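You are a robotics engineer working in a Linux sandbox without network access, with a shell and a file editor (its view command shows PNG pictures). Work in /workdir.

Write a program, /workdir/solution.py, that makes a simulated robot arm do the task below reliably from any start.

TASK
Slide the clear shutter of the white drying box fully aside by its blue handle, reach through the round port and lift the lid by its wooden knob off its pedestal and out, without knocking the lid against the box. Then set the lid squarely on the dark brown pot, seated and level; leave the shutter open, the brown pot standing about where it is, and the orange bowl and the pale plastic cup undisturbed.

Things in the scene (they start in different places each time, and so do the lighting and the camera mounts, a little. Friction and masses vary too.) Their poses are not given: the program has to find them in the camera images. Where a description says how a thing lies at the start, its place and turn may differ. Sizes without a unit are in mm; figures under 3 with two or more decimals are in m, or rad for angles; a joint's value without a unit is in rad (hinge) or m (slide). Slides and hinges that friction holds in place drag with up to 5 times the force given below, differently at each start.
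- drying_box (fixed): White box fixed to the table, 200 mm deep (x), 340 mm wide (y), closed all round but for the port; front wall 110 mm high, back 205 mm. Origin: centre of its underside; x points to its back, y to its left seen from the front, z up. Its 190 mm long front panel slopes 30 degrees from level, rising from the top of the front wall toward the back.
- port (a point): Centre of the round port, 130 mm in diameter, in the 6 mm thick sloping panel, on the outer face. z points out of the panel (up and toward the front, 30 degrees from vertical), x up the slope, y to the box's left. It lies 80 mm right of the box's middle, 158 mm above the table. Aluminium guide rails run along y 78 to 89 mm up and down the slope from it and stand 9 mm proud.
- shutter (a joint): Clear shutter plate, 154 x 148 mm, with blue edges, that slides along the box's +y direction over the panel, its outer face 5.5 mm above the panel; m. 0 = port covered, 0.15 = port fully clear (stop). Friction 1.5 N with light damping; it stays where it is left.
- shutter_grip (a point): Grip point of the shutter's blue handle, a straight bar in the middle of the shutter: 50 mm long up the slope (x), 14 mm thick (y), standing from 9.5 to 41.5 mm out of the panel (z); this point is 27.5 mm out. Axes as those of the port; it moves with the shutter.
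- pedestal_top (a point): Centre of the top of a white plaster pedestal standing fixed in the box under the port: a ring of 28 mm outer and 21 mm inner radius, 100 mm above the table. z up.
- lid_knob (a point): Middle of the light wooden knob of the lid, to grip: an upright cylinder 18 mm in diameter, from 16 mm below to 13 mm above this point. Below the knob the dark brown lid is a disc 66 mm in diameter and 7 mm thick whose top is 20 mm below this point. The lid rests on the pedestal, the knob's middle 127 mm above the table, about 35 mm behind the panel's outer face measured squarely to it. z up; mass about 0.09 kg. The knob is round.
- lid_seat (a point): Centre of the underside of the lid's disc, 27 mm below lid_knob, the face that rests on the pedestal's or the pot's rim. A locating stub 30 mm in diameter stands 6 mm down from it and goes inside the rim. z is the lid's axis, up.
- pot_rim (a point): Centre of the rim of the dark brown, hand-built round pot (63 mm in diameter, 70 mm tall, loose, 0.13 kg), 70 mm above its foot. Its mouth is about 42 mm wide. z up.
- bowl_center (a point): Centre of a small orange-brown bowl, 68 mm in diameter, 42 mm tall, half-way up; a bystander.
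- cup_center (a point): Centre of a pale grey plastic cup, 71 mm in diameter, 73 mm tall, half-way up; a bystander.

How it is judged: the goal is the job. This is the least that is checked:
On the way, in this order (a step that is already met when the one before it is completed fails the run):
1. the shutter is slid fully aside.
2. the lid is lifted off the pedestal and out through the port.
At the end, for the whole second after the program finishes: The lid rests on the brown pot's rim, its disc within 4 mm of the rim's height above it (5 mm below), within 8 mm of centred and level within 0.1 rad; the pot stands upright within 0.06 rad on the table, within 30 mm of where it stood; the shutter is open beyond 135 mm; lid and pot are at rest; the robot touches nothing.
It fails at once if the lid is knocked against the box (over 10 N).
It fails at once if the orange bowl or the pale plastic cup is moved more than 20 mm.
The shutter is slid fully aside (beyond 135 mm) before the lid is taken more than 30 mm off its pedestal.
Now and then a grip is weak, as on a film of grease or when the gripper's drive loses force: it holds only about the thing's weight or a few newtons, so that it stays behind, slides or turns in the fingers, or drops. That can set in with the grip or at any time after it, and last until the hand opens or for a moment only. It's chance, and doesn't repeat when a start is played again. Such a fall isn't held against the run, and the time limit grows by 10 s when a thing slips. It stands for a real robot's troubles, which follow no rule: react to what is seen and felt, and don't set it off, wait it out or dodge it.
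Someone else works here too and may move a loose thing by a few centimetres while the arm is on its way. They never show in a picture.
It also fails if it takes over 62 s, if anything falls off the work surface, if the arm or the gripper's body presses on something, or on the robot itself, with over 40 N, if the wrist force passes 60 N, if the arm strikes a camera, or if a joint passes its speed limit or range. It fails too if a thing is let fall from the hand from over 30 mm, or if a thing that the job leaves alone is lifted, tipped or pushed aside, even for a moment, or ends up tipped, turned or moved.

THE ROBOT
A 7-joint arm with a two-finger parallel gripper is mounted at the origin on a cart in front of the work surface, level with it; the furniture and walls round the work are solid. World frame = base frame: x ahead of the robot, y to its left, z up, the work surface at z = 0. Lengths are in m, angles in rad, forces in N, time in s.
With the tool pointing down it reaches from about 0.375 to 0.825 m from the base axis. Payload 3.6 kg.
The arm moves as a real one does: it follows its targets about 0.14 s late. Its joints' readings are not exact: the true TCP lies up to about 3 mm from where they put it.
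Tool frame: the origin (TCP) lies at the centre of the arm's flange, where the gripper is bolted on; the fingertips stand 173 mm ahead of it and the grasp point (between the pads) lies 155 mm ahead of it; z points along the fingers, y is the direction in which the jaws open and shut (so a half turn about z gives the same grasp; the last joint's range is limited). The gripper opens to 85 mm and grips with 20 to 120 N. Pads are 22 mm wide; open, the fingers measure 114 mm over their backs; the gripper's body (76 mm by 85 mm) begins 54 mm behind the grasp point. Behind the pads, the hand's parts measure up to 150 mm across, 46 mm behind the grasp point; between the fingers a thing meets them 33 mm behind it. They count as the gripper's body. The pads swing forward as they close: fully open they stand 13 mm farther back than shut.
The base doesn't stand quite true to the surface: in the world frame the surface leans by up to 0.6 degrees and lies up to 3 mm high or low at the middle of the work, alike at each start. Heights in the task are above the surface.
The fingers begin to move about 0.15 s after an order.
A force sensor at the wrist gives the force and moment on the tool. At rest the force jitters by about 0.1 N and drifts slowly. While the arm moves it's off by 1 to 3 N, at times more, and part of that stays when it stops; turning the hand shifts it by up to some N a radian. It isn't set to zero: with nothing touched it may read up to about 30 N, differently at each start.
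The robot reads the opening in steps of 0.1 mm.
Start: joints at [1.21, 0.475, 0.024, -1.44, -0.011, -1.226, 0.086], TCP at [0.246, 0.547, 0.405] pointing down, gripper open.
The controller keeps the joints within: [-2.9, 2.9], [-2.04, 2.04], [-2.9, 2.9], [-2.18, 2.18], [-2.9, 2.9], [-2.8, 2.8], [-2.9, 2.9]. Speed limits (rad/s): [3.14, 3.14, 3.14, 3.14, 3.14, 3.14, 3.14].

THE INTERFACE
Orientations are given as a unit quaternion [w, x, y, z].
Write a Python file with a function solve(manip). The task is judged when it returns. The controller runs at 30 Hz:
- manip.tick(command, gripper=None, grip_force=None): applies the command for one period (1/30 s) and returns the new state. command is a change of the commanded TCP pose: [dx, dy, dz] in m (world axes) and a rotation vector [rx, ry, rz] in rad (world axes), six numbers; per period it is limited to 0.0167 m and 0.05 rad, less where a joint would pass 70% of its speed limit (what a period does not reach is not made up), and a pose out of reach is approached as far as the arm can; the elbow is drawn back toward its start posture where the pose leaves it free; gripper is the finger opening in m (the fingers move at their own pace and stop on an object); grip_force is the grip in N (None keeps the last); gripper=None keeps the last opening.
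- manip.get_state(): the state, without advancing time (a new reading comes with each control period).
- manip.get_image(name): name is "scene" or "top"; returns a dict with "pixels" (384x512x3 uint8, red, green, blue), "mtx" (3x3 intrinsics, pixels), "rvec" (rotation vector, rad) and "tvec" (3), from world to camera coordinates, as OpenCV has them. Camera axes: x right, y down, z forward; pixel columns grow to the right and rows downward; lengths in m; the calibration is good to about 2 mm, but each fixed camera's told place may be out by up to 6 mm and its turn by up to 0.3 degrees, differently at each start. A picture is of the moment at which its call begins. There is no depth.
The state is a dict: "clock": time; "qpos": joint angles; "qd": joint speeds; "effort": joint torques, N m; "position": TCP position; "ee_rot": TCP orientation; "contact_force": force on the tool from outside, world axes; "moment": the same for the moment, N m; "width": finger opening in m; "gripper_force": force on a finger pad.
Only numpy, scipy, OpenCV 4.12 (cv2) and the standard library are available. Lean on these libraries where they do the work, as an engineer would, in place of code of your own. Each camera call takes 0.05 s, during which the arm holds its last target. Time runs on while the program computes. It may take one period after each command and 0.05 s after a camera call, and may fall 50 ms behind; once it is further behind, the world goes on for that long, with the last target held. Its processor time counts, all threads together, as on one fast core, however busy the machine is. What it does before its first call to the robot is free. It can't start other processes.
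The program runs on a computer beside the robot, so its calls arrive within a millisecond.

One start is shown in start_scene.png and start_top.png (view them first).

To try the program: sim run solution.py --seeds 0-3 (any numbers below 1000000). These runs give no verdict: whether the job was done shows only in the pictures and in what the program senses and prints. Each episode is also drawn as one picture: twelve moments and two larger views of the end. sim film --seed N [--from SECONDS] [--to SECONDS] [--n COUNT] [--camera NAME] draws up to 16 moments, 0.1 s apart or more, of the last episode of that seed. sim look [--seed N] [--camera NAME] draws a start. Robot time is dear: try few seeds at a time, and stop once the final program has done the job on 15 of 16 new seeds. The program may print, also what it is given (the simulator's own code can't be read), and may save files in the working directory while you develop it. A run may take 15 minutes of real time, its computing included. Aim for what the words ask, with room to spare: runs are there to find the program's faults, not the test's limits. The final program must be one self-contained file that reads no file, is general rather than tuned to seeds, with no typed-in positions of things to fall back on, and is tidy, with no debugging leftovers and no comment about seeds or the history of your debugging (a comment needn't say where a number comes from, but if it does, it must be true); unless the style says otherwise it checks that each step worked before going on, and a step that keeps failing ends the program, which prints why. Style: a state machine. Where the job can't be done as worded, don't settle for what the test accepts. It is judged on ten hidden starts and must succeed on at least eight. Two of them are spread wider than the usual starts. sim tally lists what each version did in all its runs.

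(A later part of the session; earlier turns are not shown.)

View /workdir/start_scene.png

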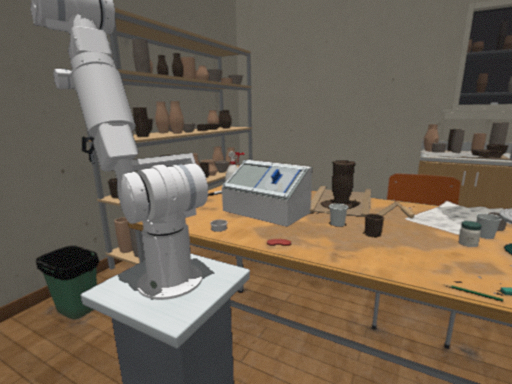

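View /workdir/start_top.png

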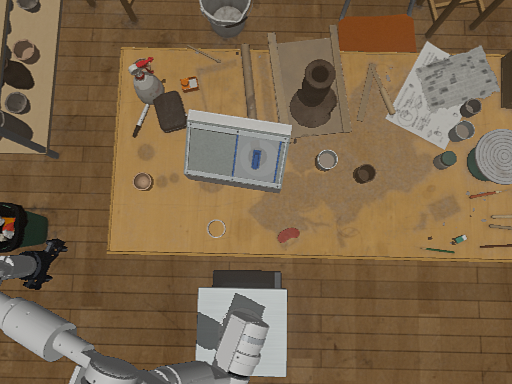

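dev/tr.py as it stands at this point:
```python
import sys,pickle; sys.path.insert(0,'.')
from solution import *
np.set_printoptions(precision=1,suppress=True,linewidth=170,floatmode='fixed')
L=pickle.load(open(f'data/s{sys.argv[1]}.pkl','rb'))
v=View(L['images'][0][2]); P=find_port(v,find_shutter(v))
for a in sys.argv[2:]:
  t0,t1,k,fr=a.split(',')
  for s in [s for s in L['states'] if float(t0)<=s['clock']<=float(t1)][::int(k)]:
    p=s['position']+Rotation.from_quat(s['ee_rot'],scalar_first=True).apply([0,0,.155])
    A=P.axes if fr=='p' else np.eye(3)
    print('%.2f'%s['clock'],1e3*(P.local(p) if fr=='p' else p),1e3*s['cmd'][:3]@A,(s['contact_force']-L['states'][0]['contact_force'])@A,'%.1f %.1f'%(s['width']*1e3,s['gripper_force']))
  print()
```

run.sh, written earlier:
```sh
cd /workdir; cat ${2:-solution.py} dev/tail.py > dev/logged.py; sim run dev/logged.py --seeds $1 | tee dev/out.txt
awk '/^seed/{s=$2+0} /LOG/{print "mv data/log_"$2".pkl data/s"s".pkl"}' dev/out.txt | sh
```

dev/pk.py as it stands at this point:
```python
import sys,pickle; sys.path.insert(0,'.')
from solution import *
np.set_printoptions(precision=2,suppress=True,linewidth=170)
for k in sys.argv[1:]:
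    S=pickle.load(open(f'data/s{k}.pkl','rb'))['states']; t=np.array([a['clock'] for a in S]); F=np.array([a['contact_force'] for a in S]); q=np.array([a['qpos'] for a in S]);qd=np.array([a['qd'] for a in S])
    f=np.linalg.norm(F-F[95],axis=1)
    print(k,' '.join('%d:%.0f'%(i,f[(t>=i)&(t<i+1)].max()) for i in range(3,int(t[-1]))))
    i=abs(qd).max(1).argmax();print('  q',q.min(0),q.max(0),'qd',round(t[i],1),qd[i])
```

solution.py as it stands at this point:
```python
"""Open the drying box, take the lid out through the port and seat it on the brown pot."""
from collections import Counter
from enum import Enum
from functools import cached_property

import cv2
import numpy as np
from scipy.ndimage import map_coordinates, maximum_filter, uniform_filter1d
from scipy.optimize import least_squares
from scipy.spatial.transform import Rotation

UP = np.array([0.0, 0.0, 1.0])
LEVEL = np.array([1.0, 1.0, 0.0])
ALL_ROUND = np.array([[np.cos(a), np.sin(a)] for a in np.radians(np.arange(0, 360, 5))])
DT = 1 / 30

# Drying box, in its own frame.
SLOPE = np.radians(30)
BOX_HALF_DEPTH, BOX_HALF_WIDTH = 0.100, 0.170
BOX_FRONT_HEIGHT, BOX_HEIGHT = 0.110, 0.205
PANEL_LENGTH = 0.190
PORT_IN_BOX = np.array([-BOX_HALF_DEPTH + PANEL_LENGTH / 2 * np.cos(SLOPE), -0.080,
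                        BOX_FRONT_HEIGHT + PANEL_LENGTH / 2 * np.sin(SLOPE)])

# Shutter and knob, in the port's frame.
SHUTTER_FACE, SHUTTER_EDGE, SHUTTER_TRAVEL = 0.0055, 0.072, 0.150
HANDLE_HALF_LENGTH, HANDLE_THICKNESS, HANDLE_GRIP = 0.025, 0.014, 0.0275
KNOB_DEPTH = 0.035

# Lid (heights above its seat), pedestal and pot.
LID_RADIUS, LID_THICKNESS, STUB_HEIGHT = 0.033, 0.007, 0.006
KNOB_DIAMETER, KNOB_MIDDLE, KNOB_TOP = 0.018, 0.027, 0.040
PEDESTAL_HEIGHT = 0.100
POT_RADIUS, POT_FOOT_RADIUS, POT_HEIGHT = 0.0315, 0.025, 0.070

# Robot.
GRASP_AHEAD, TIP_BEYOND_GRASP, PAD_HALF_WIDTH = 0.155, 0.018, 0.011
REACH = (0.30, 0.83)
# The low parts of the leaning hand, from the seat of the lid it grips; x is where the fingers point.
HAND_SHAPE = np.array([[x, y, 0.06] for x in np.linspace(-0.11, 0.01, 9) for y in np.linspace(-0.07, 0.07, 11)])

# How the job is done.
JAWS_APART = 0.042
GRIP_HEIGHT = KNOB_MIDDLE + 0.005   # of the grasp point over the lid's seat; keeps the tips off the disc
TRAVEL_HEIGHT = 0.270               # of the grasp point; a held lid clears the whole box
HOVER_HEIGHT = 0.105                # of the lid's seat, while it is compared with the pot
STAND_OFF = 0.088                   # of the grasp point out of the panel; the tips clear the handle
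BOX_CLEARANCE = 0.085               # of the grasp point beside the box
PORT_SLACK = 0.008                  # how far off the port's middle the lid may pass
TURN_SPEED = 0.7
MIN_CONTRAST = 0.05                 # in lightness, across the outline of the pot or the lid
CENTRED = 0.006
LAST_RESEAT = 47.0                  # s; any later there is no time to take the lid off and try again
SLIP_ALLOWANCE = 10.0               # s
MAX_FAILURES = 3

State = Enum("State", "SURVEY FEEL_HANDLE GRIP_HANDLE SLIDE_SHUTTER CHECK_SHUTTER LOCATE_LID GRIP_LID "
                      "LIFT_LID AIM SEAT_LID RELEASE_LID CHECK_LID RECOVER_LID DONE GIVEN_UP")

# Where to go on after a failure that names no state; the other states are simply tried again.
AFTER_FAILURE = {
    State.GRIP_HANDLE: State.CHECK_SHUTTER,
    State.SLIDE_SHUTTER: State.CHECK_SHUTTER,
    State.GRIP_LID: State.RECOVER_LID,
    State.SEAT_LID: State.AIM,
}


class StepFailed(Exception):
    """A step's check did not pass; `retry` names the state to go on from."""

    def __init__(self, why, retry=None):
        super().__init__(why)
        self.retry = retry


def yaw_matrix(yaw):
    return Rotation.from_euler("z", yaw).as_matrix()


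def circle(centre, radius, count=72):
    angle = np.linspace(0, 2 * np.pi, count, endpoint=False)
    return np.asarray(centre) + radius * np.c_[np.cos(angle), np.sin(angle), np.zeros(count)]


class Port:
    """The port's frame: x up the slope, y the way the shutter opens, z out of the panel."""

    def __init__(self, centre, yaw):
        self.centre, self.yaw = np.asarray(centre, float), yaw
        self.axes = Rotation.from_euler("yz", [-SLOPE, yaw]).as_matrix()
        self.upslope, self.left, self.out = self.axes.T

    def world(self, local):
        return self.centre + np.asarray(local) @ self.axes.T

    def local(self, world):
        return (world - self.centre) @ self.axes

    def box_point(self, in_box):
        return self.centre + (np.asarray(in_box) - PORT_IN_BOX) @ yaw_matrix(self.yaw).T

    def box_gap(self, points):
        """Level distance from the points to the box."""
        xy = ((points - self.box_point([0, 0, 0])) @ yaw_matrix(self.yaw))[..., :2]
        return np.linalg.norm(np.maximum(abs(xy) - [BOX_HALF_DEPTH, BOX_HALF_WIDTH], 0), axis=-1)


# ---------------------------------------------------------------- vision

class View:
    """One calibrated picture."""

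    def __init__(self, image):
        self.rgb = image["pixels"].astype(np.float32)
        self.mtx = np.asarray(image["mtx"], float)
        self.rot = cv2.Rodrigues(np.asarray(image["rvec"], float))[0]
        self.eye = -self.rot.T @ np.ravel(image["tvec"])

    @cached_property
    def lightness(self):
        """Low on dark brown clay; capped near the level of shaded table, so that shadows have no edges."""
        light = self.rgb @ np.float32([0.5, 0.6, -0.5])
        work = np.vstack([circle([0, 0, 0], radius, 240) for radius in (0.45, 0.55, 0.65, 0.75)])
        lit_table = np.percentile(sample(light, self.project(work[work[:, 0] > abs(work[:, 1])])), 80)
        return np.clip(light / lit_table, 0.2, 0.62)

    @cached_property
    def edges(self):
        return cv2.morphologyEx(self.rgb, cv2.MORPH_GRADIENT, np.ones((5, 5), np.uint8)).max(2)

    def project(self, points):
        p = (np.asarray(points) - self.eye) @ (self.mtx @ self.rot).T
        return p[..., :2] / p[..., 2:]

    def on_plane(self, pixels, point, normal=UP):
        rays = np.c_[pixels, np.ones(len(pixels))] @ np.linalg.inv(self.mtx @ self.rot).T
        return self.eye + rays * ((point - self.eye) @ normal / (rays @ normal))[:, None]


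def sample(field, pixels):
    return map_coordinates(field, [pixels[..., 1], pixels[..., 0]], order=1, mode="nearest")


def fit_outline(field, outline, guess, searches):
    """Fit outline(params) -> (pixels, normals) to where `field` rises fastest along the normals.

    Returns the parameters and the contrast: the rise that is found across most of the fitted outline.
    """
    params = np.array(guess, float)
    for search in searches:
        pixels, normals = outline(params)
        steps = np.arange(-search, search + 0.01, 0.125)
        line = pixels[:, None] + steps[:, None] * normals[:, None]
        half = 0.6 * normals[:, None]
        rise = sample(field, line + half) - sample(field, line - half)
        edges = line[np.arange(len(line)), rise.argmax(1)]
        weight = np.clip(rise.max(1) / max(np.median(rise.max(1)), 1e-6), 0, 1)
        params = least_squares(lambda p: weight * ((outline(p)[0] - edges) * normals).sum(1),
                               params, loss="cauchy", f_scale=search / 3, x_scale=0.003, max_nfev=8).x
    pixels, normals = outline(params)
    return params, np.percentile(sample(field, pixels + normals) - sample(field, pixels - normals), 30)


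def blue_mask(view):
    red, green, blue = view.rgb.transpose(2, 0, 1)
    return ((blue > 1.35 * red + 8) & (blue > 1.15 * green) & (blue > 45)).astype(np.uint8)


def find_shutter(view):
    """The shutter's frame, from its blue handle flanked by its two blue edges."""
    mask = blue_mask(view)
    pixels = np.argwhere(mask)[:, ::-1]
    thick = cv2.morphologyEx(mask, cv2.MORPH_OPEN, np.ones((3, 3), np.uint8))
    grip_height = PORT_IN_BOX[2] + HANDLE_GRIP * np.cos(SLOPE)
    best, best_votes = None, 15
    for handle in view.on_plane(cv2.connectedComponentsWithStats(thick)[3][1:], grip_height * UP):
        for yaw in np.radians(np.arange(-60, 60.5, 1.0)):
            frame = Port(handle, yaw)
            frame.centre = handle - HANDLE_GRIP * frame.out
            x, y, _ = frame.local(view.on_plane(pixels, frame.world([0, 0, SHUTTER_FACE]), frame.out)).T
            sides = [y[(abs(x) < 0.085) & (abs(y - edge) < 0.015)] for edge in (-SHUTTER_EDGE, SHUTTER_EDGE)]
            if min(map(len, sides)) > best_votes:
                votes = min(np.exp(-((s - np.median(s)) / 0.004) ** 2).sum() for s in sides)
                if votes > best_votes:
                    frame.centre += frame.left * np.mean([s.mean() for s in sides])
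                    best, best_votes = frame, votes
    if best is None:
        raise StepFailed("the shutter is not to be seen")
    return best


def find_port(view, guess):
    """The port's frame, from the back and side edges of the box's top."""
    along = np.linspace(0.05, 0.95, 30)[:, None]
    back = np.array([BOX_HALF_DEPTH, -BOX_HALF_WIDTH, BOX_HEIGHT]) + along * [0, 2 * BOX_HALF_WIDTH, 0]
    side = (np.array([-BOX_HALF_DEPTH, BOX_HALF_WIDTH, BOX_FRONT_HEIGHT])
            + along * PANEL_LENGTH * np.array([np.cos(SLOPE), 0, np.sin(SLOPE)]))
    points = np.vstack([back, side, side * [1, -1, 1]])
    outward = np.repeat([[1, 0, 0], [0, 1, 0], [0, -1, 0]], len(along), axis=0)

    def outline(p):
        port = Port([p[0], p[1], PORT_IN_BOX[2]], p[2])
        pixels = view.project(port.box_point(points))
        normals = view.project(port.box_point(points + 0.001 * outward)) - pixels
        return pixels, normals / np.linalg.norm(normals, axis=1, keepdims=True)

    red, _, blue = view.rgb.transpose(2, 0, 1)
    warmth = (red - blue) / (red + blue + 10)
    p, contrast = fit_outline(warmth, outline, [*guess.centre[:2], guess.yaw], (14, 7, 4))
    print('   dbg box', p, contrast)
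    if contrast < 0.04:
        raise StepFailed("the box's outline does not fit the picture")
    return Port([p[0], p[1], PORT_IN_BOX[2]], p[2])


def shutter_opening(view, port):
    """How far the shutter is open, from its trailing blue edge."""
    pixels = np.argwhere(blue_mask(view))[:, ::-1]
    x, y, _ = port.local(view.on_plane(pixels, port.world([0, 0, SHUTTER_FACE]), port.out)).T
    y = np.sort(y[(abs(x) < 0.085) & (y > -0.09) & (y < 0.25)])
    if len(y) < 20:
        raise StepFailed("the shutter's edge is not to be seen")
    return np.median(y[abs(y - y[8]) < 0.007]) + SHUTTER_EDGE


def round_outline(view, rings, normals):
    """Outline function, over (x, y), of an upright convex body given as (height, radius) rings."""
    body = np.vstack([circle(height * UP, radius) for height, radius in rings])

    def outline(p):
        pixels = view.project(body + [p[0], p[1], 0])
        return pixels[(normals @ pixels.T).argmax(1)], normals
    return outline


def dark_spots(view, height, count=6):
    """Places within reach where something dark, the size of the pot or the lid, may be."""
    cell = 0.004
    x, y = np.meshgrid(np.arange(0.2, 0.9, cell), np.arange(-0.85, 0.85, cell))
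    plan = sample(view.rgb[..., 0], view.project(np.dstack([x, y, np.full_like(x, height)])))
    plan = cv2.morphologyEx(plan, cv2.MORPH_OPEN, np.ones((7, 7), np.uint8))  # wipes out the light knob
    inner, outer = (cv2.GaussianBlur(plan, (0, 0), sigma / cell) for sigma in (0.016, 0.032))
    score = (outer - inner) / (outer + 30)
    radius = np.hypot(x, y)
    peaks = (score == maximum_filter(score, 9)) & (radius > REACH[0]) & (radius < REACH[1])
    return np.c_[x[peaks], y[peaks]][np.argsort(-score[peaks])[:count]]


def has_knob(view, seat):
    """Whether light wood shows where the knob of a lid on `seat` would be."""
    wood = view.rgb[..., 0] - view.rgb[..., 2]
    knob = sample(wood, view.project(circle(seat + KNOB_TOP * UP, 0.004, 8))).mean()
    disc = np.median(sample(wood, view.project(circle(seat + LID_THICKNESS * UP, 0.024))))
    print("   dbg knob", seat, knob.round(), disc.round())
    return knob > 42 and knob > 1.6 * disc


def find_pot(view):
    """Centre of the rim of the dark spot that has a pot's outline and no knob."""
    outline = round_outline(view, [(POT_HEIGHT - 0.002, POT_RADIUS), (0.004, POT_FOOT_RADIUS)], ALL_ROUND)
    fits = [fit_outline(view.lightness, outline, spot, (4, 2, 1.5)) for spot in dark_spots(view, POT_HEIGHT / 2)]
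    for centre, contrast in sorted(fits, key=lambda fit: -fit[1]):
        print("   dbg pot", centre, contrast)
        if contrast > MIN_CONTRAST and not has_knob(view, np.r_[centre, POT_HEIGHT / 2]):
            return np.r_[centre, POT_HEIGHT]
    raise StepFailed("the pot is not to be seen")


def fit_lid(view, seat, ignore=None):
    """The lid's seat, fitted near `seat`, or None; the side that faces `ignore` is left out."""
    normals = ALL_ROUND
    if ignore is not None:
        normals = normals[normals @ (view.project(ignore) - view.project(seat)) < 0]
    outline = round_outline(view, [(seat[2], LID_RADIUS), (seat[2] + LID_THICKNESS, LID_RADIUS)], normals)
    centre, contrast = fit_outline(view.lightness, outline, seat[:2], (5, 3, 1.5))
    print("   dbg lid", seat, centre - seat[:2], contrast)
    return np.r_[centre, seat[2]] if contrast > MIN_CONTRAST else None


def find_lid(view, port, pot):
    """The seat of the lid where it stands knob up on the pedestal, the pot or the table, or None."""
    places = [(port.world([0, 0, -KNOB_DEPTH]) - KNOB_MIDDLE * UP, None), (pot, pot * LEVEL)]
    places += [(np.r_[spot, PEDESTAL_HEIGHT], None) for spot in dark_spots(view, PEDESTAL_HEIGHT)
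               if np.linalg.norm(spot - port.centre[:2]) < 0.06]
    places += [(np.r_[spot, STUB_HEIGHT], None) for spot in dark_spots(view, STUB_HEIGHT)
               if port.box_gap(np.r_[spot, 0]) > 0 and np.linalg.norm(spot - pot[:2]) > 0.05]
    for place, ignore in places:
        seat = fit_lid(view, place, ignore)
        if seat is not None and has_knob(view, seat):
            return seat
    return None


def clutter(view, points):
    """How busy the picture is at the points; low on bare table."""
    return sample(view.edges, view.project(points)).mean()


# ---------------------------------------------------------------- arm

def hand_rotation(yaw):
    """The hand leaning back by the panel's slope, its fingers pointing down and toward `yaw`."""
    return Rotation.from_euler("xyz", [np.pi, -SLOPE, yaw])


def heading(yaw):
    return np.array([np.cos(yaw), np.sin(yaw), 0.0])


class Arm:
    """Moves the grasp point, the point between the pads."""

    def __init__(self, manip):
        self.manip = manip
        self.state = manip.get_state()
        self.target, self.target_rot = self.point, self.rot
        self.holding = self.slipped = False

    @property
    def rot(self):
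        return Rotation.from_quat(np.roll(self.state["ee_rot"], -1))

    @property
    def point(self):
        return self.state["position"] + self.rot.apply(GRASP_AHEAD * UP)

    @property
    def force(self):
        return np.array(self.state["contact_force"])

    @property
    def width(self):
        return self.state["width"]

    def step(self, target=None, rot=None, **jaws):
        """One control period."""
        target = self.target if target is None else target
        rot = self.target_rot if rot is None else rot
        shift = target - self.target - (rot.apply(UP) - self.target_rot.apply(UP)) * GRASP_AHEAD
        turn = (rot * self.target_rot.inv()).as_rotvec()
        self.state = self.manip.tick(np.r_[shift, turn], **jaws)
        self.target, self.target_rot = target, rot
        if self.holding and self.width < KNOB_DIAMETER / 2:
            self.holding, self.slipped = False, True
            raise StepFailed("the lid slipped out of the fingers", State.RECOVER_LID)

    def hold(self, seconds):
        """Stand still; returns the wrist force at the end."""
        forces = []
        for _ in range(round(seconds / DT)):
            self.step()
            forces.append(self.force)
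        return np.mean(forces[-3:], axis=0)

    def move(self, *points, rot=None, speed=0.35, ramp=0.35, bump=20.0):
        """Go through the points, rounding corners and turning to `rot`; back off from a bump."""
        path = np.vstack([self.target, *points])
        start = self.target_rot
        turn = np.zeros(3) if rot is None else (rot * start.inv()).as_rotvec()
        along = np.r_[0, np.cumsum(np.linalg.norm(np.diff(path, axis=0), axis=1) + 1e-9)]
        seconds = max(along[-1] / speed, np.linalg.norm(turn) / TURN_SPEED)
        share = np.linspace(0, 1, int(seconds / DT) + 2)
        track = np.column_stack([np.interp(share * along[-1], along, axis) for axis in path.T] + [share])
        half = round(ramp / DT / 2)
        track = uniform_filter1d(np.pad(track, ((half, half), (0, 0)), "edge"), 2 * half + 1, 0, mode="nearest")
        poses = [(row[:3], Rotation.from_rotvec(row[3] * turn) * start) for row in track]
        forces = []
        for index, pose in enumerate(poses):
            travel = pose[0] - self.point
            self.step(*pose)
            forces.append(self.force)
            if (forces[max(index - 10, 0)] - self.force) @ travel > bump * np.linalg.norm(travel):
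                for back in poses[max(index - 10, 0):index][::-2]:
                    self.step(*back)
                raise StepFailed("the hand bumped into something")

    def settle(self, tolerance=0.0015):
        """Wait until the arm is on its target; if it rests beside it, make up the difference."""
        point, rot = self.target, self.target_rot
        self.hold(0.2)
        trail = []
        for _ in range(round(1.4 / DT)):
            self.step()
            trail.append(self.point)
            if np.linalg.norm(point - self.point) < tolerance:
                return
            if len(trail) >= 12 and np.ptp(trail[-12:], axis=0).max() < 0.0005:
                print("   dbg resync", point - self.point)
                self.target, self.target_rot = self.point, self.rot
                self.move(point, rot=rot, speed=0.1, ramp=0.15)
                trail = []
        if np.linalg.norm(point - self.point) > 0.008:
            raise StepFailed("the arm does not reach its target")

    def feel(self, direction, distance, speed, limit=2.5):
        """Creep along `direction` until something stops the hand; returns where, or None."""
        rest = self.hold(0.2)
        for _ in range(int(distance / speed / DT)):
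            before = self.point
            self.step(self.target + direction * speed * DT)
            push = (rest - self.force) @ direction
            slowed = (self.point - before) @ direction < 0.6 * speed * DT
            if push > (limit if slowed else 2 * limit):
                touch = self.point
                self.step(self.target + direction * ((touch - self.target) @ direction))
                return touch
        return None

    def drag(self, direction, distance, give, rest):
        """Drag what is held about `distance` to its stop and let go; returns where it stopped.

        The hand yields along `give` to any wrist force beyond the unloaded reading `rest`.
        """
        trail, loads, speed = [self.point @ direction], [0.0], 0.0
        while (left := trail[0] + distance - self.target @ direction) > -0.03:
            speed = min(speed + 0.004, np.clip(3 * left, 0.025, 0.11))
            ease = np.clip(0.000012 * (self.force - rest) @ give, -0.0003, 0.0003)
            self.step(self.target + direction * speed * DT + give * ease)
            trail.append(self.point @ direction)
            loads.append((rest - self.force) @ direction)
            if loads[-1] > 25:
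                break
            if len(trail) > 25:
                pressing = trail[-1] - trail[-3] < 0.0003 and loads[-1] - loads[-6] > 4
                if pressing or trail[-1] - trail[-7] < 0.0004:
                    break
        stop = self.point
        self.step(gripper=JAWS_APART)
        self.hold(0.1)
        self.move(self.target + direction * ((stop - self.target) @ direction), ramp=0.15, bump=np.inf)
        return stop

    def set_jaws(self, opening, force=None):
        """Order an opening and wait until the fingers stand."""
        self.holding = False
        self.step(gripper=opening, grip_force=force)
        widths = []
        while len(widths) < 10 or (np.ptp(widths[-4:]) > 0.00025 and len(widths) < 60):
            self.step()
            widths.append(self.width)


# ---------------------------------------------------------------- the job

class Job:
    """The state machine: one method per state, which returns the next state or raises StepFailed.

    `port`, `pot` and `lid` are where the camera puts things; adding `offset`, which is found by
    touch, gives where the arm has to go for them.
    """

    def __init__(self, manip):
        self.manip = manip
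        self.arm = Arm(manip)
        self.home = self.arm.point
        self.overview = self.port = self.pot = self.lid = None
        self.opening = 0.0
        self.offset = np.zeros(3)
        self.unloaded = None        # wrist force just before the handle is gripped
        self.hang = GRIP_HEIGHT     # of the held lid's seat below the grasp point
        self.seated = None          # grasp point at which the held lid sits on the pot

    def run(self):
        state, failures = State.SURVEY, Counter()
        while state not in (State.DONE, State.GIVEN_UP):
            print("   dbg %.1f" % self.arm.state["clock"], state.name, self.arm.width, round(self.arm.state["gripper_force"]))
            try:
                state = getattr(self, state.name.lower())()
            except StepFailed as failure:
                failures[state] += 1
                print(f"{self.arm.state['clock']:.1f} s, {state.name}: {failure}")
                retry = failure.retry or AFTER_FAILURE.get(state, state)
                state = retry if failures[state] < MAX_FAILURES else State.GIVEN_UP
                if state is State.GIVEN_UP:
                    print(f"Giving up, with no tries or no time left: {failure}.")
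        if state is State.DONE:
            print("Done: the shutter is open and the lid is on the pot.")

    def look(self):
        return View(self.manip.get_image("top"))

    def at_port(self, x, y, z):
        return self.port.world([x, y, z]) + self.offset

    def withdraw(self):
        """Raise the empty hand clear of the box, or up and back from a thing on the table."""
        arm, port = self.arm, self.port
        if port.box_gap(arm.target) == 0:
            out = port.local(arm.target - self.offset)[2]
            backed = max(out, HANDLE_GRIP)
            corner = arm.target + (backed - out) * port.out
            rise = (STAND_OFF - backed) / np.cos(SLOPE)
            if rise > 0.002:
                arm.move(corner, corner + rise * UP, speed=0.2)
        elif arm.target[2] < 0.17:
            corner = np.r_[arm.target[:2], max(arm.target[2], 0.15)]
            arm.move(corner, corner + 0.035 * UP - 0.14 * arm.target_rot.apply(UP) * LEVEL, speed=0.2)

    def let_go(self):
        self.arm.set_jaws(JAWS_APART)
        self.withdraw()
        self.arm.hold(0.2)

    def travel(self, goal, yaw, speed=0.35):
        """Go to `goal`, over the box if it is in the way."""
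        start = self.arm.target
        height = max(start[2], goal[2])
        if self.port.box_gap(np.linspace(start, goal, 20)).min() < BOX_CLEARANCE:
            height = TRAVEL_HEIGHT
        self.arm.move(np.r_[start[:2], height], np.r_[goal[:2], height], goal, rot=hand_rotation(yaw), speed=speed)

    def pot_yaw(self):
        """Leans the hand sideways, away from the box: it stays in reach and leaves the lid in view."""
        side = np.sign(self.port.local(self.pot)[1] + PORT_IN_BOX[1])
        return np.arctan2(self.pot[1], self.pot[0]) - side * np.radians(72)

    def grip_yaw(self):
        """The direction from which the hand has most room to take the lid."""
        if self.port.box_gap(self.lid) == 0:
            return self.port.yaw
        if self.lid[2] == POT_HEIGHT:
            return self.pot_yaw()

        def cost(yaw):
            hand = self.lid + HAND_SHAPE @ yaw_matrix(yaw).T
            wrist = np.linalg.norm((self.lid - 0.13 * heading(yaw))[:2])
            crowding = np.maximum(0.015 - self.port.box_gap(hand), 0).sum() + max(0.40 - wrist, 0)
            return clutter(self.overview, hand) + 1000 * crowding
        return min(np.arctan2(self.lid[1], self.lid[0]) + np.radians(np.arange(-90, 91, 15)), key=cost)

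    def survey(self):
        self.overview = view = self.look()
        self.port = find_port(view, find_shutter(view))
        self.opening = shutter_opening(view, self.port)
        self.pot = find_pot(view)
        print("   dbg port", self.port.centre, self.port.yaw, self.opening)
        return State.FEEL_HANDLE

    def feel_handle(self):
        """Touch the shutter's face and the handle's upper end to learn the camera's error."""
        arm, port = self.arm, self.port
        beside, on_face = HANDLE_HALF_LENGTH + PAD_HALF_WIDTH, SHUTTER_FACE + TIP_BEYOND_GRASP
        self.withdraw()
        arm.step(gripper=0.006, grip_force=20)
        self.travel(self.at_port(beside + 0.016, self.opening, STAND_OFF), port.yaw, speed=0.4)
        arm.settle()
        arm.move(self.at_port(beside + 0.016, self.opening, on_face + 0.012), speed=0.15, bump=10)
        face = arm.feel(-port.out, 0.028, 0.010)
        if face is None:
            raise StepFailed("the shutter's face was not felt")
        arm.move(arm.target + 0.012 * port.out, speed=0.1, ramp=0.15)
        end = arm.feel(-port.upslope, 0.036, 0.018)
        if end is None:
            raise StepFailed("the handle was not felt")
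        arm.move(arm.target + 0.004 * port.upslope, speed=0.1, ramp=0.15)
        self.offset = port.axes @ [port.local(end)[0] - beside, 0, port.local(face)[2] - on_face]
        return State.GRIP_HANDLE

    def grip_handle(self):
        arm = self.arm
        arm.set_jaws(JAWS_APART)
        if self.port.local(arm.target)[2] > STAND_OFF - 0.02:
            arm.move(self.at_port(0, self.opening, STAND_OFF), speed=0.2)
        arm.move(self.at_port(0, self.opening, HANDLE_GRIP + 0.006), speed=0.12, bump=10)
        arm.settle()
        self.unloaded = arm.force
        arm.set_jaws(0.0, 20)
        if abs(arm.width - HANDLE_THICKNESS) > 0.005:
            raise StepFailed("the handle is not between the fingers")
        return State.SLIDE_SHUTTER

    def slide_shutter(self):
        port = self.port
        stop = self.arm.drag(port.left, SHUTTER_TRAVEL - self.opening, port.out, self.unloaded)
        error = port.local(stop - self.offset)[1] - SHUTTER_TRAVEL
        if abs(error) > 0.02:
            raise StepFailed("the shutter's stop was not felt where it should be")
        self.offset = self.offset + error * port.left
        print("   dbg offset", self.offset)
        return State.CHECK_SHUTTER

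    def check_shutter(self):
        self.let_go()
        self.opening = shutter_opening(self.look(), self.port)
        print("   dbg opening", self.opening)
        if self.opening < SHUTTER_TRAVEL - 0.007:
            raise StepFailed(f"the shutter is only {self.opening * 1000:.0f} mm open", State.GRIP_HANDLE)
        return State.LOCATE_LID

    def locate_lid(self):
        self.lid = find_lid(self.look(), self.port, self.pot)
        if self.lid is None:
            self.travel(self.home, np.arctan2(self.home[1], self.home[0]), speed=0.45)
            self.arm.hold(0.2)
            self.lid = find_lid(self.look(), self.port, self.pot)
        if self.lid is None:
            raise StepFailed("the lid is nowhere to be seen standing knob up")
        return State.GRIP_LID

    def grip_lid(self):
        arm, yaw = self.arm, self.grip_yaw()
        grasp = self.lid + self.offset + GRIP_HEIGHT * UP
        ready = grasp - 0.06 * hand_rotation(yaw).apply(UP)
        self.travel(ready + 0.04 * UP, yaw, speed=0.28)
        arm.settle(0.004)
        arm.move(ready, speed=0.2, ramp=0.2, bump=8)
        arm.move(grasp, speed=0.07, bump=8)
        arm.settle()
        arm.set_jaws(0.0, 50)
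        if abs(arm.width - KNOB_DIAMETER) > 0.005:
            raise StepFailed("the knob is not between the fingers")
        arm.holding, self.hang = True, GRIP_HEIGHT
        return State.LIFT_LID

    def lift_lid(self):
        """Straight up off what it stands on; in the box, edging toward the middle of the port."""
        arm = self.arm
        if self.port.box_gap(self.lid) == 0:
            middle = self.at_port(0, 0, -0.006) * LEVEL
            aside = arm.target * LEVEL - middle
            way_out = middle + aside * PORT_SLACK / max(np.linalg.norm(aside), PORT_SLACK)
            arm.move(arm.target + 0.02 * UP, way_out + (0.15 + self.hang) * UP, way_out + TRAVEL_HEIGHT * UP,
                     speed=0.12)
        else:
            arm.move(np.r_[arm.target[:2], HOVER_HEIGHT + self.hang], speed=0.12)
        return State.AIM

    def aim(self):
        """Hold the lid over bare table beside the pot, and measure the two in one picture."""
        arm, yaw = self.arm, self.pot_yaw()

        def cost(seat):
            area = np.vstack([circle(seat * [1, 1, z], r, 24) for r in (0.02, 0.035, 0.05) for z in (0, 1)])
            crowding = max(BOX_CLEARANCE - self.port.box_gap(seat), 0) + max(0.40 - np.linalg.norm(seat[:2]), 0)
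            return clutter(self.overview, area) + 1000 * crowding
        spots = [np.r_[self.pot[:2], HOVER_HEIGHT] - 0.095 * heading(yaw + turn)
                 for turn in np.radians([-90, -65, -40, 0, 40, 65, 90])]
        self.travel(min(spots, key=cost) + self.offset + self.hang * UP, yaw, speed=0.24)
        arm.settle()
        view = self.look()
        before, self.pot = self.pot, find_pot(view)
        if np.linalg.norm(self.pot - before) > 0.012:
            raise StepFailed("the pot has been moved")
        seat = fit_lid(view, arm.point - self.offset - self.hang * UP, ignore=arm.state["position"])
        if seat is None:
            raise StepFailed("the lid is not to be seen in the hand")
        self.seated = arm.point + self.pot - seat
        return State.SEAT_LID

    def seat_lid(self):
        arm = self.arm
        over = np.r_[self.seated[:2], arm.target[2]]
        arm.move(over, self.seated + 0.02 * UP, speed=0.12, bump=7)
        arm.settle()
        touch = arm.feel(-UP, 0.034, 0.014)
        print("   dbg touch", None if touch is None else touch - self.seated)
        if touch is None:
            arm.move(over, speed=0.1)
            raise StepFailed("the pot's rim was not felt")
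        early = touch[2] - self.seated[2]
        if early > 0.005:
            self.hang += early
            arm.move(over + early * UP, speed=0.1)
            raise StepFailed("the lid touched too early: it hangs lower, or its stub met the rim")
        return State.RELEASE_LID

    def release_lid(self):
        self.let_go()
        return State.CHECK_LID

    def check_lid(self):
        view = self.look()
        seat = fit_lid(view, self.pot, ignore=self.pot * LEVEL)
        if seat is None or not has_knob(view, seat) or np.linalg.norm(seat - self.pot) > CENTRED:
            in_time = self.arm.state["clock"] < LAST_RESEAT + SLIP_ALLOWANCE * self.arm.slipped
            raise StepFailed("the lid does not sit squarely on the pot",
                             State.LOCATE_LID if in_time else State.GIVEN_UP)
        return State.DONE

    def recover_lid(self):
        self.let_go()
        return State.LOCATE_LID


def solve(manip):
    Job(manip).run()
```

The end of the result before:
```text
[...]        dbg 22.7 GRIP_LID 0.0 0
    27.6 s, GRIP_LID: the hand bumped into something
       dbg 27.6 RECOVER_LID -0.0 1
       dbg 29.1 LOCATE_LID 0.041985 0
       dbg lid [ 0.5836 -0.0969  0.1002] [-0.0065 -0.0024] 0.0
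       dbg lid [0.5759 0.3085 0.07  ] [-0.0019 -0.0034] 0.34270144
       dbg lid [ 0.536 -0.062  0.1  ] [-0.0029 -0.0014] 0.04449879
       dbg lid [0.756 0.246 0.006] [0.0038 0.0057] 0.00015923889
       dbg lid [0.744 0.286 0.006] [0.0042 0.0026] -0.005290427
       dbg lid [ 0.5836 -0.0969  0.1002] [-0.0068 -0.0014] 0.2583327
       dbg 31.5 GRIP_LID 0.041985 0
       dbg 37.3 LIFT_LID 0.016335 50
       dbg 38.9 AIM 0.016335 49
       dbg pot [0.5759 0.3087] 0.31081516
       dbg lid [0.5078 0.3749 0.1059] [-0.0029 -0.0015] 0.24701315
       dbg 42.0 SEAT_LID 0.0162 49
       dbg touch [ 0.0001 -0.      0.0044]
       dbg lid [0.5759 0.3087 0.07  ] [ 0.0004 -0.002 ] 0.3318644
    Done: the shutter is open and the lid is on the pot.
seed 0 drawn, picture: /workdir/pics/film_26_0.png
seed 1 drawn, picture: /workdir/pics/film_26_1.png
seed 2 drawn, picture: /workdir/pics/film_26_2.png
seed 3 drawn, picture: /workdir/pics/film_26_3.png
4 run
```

```bash
cd /workdir; cat > dev/last.py <<'E'
import sys,pickle; sys.path.insert(0,'.')
from solution import *
r=[]
for a in sys.argv[1:]:
    k,i=a.split(':'); n,s,im=pickle.load(open(f'data/s{k}.pkl','rb'))['images'][int(i)]
    v=View(im);c=cv2.getRectSubPix(np.ascontiguousarray(im['pixels'][...,::-1]),(225,151),tuple(np.round(v.project([.5,-.05,.1]))))
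    r.append(cv2.putText(cv2.resize(c,None,fx=4,fy=4,interpolation=cv2.INTER_CUBIC),a,(5,20),0,.7,(0,255,0),2))
while len(r)%2:r.append(r[0]*0)
cv2.imwrite('dev/m.png',np.vstack([np.hstack(r[i:i+2]) for i in range(0,len(r),2)]))
E
python3 dev/last.py 0:-1 1:-1 2:-1 3:3; python3 dev/tr.py 3 17.9,19,1,w; python3 dev/tr.py 0 18.9,19.5,1,w
```

View /workdir/dev/m.png

```text
   dbg box [ 0.6 -0.1  0.0] 0.30597594
17.92 [571.9 -92.8 132.9] [0.0 0.0 0.0] [ 0.2 -0.6  0.1] 42.0 0.0
17.95 [571.9 -92.8 132.9] [0.0 0.0 0.0] [ 0.1 -0.7  0.1] 40.6 0.0
17.98 [571.9 -92.8 132.9] [0.0 0.0 0.0] [ 0.2 -0.9  0.0] 36.0 0.0
18.02 [572.0 -92.8 132.9] [0.0 0.0 0.0] [ 0.0 -1.0  0.1] 31.2 0.0
18.05 [572.0 -92.9 132.9] [0.0 0.0 0.0] [ 0.1 -0.8 -0.0] 26.2 0.0
18.08 [572.1 -92.9 132.9] [0.0 0.0 0.0] [-0.3 -2.2  0.9] 21.2 1.0
18.12 [572.2 -93.1 133.1] [0.0 0.0 0.0] [-4.7  0.6 10.6] 16.6 40.7
18.15 [572.3 -93.1 133.1] [0.0 0.0 0.0] [-3.7 -0.5  9.1] 16.3 49.8
18.18 [572.3 -93.1 133.1] [0.0 0.0 0.0] [-1.0 -0.9  4.5] 16.3 49.1
18.22 [572.3 -93.1 133.1] [0.0 0.0 0.0] [-1.7 -0.6  5.6] 16.3 49.2
18.25 [572.4 -93.1 133.1] [0.0 0.0 0.0] [-1.7 -0.7  5.6] 16.3 49.3
18.28 [572.4 -93.1 133.1] [-0.0  0.0  0.0] [-2.1 -0.5  5.9] 16.3 49.3
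18.32 [572.4 -93.1 133.1] [0.0 0.0 0.4] [-1.3 -0.7  5.0] 16.3 49.3
18.35 [572.4 -93.1 133.0] [0.0 0.0 0.7] [-0.7 -0.8  3.1] 16.3 49.1
18.38 [572.4 -93.1 133.0] [0.0 0.0 1.1] [ 0.4 -0.9  0.5] 17.0 25.5
18.42 [572.3 -93.2 132.9] [0.0 0.0 1.4] [ 0.0 -0.7 -0.0] 17.6 10.1
18.45 [572.3 -93.2 132.9] [0.0 0.0 1.8] [ 0.8 -0.7  0.2] 17.6 7.7
18.48 [571.8 -93.2 132.8] [0.0 0.0 2.1] [ 1.1 -0.8  0.5] 17.6 7.4
18.52 [570.9 -93.2 133.0] [0.0 0.0 2.5] [ 0.3 -1.1 -0.6] 17.6 6.7
18.55 [570.4 -93.4 134.0] [0.0 0.0 2.9] [ 0.3 -0.3 -1.5] 17.6 6.6
18.58 [570.3 -93.7 135.8] [0.0 0.0 3.2] [ 0.3 -0.8 -1.3] 17.6 6.2
18.62 [570.5 -94.0 138.3] [0.0 0.0 3.6] [ 0.6 -0.3 -0.9] 17.6 5.8
18.65 [570.6 -94.4 141.1] [0.0 0.0 3.9] [ 0.1 -0.3 -0.7] 17.6 5.2
18.68 [570.7 -94.6 144.4] [0.0 0.0 3.9] [-0.1 -0.4 -1.1] 17.6 4.5
18.72 [570.9 -94.8 148.0] [0.0 0.0 3.9] [-0.2 -0.7 -0.9] 17.6 4.1
18.75 [571.0 -94.8 151.8] [0.0 0.0 3.9] [-0.2 -0.8 -1.2] 17.3 5.9
18.78 [571.1 -94.7 155.7] [0.0 0.0 3.9] [-0.0 -1.1 -0.9] 16.9 6.7
18.82 [571.5 -94.6 159.9] [0.0 0.0 3.9] [ 0.2 -1.2  0.8] 13.4 0.0
18.85 [571.6 -94.4 164.0] [0.0 0.0 3.9] [-0.4 -1.2  0.1] 8.0 0.0
18.88 [571.6 -94.0 168.0] [0.0 0.0 0.0] [ 0.1 -0.5 -0.5] 2.6 0.0
18.92 [571.8 -93.5 171.8] [0.0 0.0 0.0] [ 0.2 -1.2  1.2] 0.3 0.0
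18.95 [572.1 -92.8 175.0] [0.0 0.0 0.0] [ 0.4 -0.8  1.2] 0.0 0.0
18.98 [572.3 -91.8 177.0] [0.0 0.0 0.0] [-0.1 -0.8  1.2] 0.0 0.0

   dbg box [ 0.6 -0.1 -0.2] 0.3158316
18.92 [590.8 -84.2 212.0] [0.0 0.0 3.9] [ 3.8 -3.5  0.9] 16.3 48.7
18.95 [590.8 -84.2 215.8] [0.0 0.0 3.9] [ 3.4 -3.2  0.4] 16.3 48.7
18.98 [590.8 -84.2 219.7] [0.0 0.0 3.9] [ 3.4 -4.0  0.4] 16.3 48.7
19.02 [590.8 -84.2 223.6] [0.0 0.0 3.9] [ 3.3 -4.4  0.4] 16.3 48.7
19.05 [590.7 -84.2 227.4] [0.0 0.0 3.9] [ 3.3 -4.2  0.9] 16.3 48.7
19.08 [590.7 -84.2 231.3] [0.0 0.0 3.9] [ 2.7 -3.8  0.2] 16.3 48.7
19.12 [590.7 -84.2 235.2] [0.0 0.0 3.9] [ 2.7 -3.9  1.7] 17.7 4.3
19.15 [590.9 -84.3 239.2] [0.0 0.0 3.5] [ 3.0 -4.4  2.3] 19.3 0.0
19.18 [591.0 -84.3 243.3] [0.0 0.0 3.2] [ 2.5 -4.0  2.8] 19.4 0.0
19.22 [591.0 -84.3 247.1] [0.0 0.0 2.8] [ 2.8 -3.5  3.0] 19.4 0.0
19.25 [591.0 -84.3 250.7] [0.0 0.0 2.5] [ 2.3 -3.8  2.4] 19.4 0.0
19.28 [591.0 -84.3 254.1] [0.0 0.0 2.1] [ 2.6 -3.6  1.9] 18.1 0.0
19.32 [590.9 -84.5 257.1] [0.0 0.0 1.8] [ 3.0 -4.1  1.9] 13.6 0.0
19.35 [590.8 -84.7 259.9] [0.0 0.0 1.4] [ 3.2 -4.2  1.4] 8.6 0.0
19.38 [590.7 -85.0 262.3] [0.0 0.0 0.0] [ 3.1 -3.9  1.9] 3.6 0.0
19.42 [590.6 -85.2 264.3] [0.0 0.0 0.0] [ 3.2 -4.0  2.4] 0.4 0.0
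19.45 [590.6 -85.2 265.8] [0.0 0.0 0.0] [ 2.9 -3.7  2.7] 0.0 0.0
19.48 [590.6 -84.9 266.8] [0.0 0.0 0.0] [ 3.1 -3.8  2.1] 0.0 0.0
```

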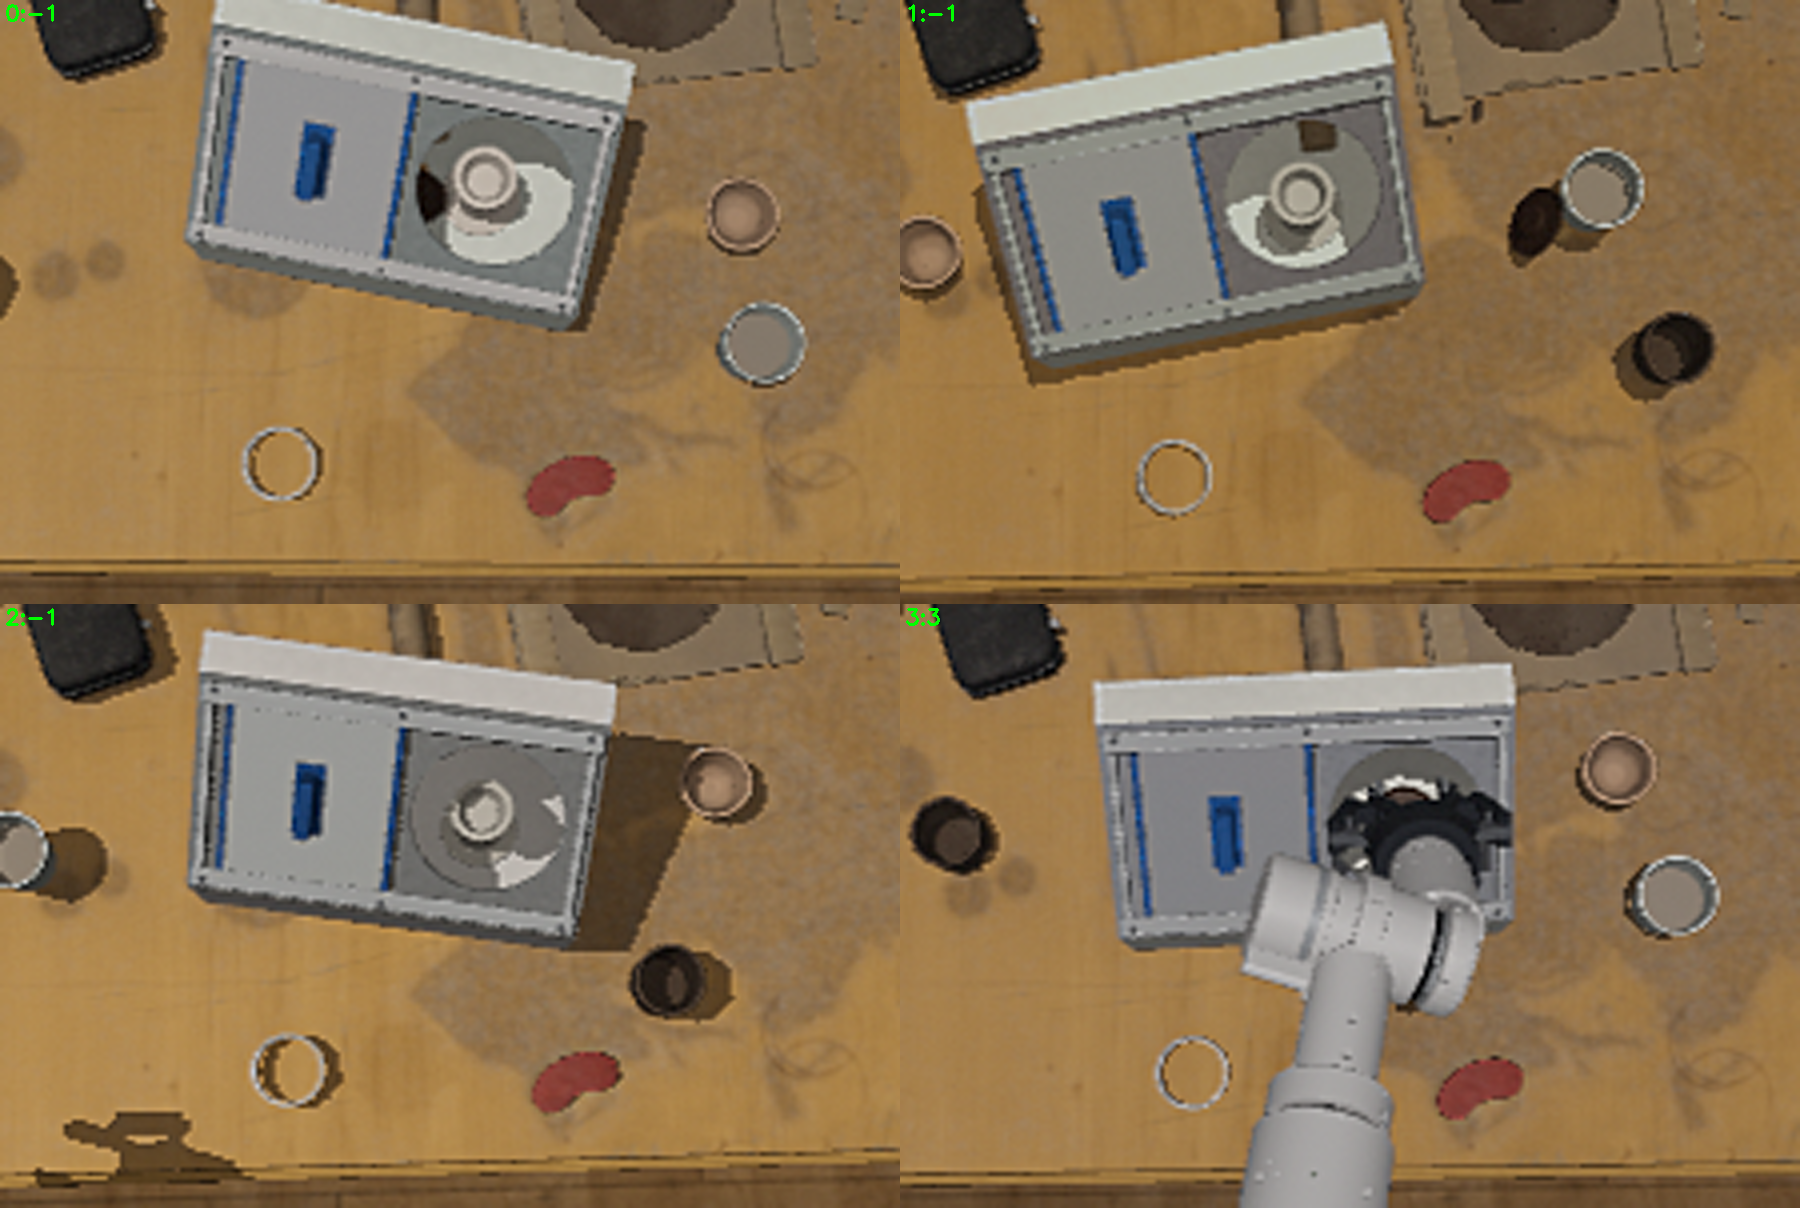

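```bash
cd /workdir; python3 - <<'E'
import re
s=open('solution.py').read()
def rep(a,b):
    global s
    assert s.count(a)==1,a
    s=s.replace(a,b)
s=re.sub(r'\n *print\(["\']   dbg.*','',s)
rep("wood = view.rgb[..., 0] - view.rgb[..., 2]","wood = view.rgb[..., 1] - view.rgb[..., 2]")
rep("knob > 42 and knob > 1.6 * disc","knob > 19 and knob > 2 * disc")
rep('''        self.state = self.manip.tick(np.r_[shift, turn], **jaws)
''','''        if self.grip_is_weak:
            jaws["grip_force"] = RESCUE_GRIP
        self.state = self.manip.tick(np.r_[shift, turn], **jaws)
''')
rep('''        """One control period."""''','''        """One control period; squeezes harder if the grip on the lid weakens, and notices its loss."""''')
rep('''    def step(self''','''    @property
    def grip_is_weak(self):
        return self.holding and self.state["gripper_force"] < 0.4 * KNOB_GRIP_FORCE

    def step(self''')
s=s.replace("RESCUE_GRIP","RESCUE_GRIP_FORCE")
rep("JAWS_APART = 0.042\n","JAWS_APART = 0.042\nHANDLE_GRIP_FORCE, KNOB_GRIP_FORCE, RESCUE_GRIP_FORCE = 20, 50, 100\n")
rep("set_jaws(0.0, 50)","set_jaws(0.0, KNOB_GRIP_FORCE)");rep("set_jaws(0.0, 20)","set_jaws(0.0, HANDLE_GRIP_FORCE)");rep("grip_force=20)","grip_force=HANDLE_GRIP_FORCE)")
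rep('''ramp=0.35, bump=20.0):
        """Go through the points, rounding corners and turning to `rot`; back off from a bump."""''','''ramp=0.35, bump=20.0, unless=None):
        """Go through the points, rounding corners and turning to `rot`; back off from a bump.

        Returns False if the move was broken off because `unless()` came true.
        """''')
rep('''                raise StepFailed("the hand bumped into something")
''','''                raise StepFailed("the hand bumped into something")
            if unless and unless():
                return False
        return True
''')
a=s.index('    def lift_lid');b=s.index('    def aim(')
s=s[:a]+'''    def lift_lid(self):
        """Straight up off what it stands on; in the box, edging toward the middle of the port."""
        arm, start = self.arm, self.arm.target
        path = [np.r_[start[:2], HOVER_HEIGHT + self.hang]]
        if self.port.box_gap(self.lid) == 0:
            middle = self.at_port(0, 0, -PANEL_THICKNESS) * LEVEL
            aside = start * LEVEL - middle
            way_out = middle + aside * PORT_SLACK / max(np.linalg.norm(aside), PORT_SLACK)
            path = [start + 0.02 * UP, way_out + (start[2] + 0.05) * UP, way_out + TRAVEL_HEIGHT * UP]
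        if not arm.move(*path, speed=0.12, unless=lambda: arm.grip_is_weak and arm.point[2] < start[2] + 0.02):
            arm.move(start, speed=0.08, ramp=0.1)
            arm.hold(0.2)
            raise StepFailed("the grip went weak, so the lid was set back", State.RECOVER_LID)
        return State.AIM

'''+s[b:]
rep("PANEL_LENGTH = 0.190","PANEL_LENGTH, PANEL_THICKNESS = 0.190, 0.006")
rep('''    def recover_lid(self):
        self.let_go()
''','''    def recover_lid(self):
        """Open the hand and take it out of the camera's way."""
        self.let_go()
        if self.port.box_gap(self.arm.target) == 0:
            self.travel(np.r_[self.at_port(0, SHUTTER_TRAVEL, 0)[:2], TRAVEL_HEIGHT], self.port.yaw)
            self.arm.hold(0.2)
''')
rep("self.home[0]), speed=0.45)","self.home[0]))")
rep("state, failures = State.SURVEY, Counter()","state, failures = State.SURVEY, self.failures")
rep("        self.home = self.arm.point\n","        self.home = self.arm.point\n        self.failures = Counter()\n")
rep('''        spots = [np.r_[self.pot[:2], HOVER_HEIGHT] - 0.095 * heading''','''        apart = 0.095 + 0.025 * self.failures[State.AIM]  # farther off if the lid may have hidden the pot
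        spots = [np.r_[self.pot[:2], HOVER_HEIGHT] - apart * heading''')
rep('''        return State.DONE
''','''        print(f"Done: the shutter is {self.opening * 1000:.0f} mm open, and the lid is on the pot, "
              f"{np.linalg.norm(seat - self.pot) * 1000:.1f} mm off its centre.")
        return State.DONE
''')
rep('''        if state is State.DONE:
            print("Done: the shutter is open and the lid is on the pot.")
''','')
open('solution.py','w').write(s)
E
cat > dev/t5.py <<'E'
import sys,pickle; sys.path.insert(0,'.')
import solution; from solution import *
def kn(view,seat):
    w=view.rgb[...,1]-view.rgb[...,2]
    return '%.0f/%.0f'%(sample(w, view.project(circle(seat + KNOB_TOP * UP, 0.004, 8))).mean(),np.median(sample(w, view.project(circle(seat + LID_THICKNESS * UP, 0.024)))))
for k in range(3,20):
    L=[View(a[2]) for a in pickle.load(open(f'data/s{k}.pkl','rb'))['images']]
    port=find_port(L[0],find_shutter(L[0])); pot=find_pot(L[0]); l=find_lid(L[2],port,pot); f=find_lid(L[-1],port,pot)
    print(k,'pot',kn(L[0],pot),kn(L[0],pot*[1,1,.5]),'box',kn(L[2],l),'final',f is not None and (kn(L[-1],f),(1e3*(f-pot)).round(1)),'closed box:',find_lid(L[0],port,pot))
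E
python3 dev/t5.py
cat > dev/inject.py <<'E'


_inner = solve
def solve(manip):
    tag = '%08d' % int(abs(manip.get_state()['contact_force'][0]) * 1e6)
    kind, delay = {'06087068':('read',0.3),'01784957':('drop',4.4),'00454215':('read',1.2),'05547807':('drop',4.4)}[tag]
    st = dict(t=None, phase=0)
    class M:
        get_state = manip.get_state; get_image = manip.get_image
        def tick(self, c, **k):
            now = manip.get_state()['clock']
            if k.get('grip_force') == 50 and st['t'] is None: st['t'] = now + 0.4 + delay
            if kind == 'drop':
                if st['t'] and st['phase'] == 0 and now > st['t']: k = dict(gripper=0.0195); st['phase'] = 1; print('INJECT', now)
                elif st['phase'] == 1 and now > st['t'] + 0.2: k = dict(gripper=0.0); st['phase'] = 2
            s = manip.tick(c, **k)
            if kind == 'read' and st['t'] and 0 < now - st['t'] < .1: s = dict(s, gripper_force=6)
            return s
    _inner(M())
E
cat solution.py dev/inject.py > dev/inj.py; sh dev/run.sh 0-3 dev/inj.py
```

```text
3 pot 5/4 11/5 box 49/7 final ('48/7', array([ 0.4, -1.8,  0. ])) closed box: None
4 pot 4/4 13/4 box 50/10 final ('50/9', array([ 0.3, -3. ,  0. ])) closed box: None
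5 pot 11/4 14/5 box 52/10 final ('53/10', array([ 0.3, -0.3,  0. ])) closed box: None
6 pot 13/12 14/13 box 43/7 final ('44/11', array([ 1.6, -2.3,  0. ])) closed box: None
7 pot 5/4 10/4 box 50/8 final ('51/8', array([-0.5,  2.1,  0. ])) closed box: None
8 pot 5/4 10/5 box 57/12 final ('57/11', array([ 0.4, -0.2,  0. ])) closed box: None
9 pot 5/4 9/5 box 50/9 final ('50/9', array([ 1.5, -2.6,  0. ])) closed box: None
10 pot 6/6 9/7 box 51/8 final ('53/8', array([-1.7,  1.9,  0. ])) closed box: None
seed 0: ran (36.38 s, 0.05 s of it while the program computed)
  peaks (forces smoothed over 0.04 s; joint_speed as a share of its limit): {'wrist_N': 22.63, 'joint_speed': 0.37}
  printed:
    LOG 06087068
    18.8 s, LIFT_LID: the grip went weak, so the lid was set back
    Done: the shutter is 151 mm open, and the lid is on the pot, 2.8 mm off its centre.
seed 1: ran (42.05 s)
  peaks (forces smoothed over 0.04 s; joint_speed as a share of its limit): {'wrist_N': 31.61, 'joint_speed': 0.41}
  printed:
    LOG 01784957
    18.6 s, LIFT_LID: the lid slipped out of the fingers
    INJECT 22.3
    24.2 s, GRIP_LID: the hand bumped into something
    Done: the shutter is 150 mm open, and the lid is on the pot, 2.5 mm off its centre.
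seed 2: ran (28.72 s)
  peaks (forces smoothed over 0.04 s; joint_speed as a share of its limit): {'wrist_N': 24.46, 'joint_speed': 0.55}
  printed:
    LOG 00454215
    Done: the shutter is 151 mm open, and the lid is on the pot, 1.3 mm off its centre.
seed 3: ran (42.87 s)
  peaks (forces smoothed over 0.04 s; joint_speed as a share of its limit): {'wrist_N': 21.19, 'joint_speed': 0.5}
  printed:
    LOG 05547807
    INJECT 22.6167
    23.0 s, AIM: the lid is not to be seen in the hand
    23.1 s, AIM: the lid slipped out of the fingers
    Done: the shutter is 151 mm open, and the lid is on the pot, 2.4 mm off its centre.
seed 0 drawn, picture: /workdir/pics/film_30_0.png
seed 1 drawn, picture: /workdir/pics/film_30_1.png
seed 2 drawn, picture: /workdir/pics/film_30_2.png
seed 3 drawn, picture: /workdir/pics/film_30_3.png
4 run
Traceback (most recent call last):
  File "/workdir/dev/t5.py", line 9, in <module>
    print(k,'pot',kn(L[0],pot),kn(L[0],pot*[1,1,.5]),'box',kn(L[2],l),'final',f is not None and (kn(L[-1],f),(1e3*(f-pot)).round(1)),'closed box:',find_lid(L[0],port,pot))
                                                           ~~^^^^^^^^
  File "/workdir/dev/t5.py", line 5, in kn
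    return '%.0f/%.0f'%(sample(w, view.project(circle(seat + KNOB_TOP * UP, 0.004, 8))).mean(),np.median(sample(w, view.project(circle(seat + LID_THICKNESS * UP, 0.024)))))
                                                      ~~~~~^~~~~~~~~~~~~~~
TypeError: unsupported operand type(s) for +: 'NoneType' and 'float'
```

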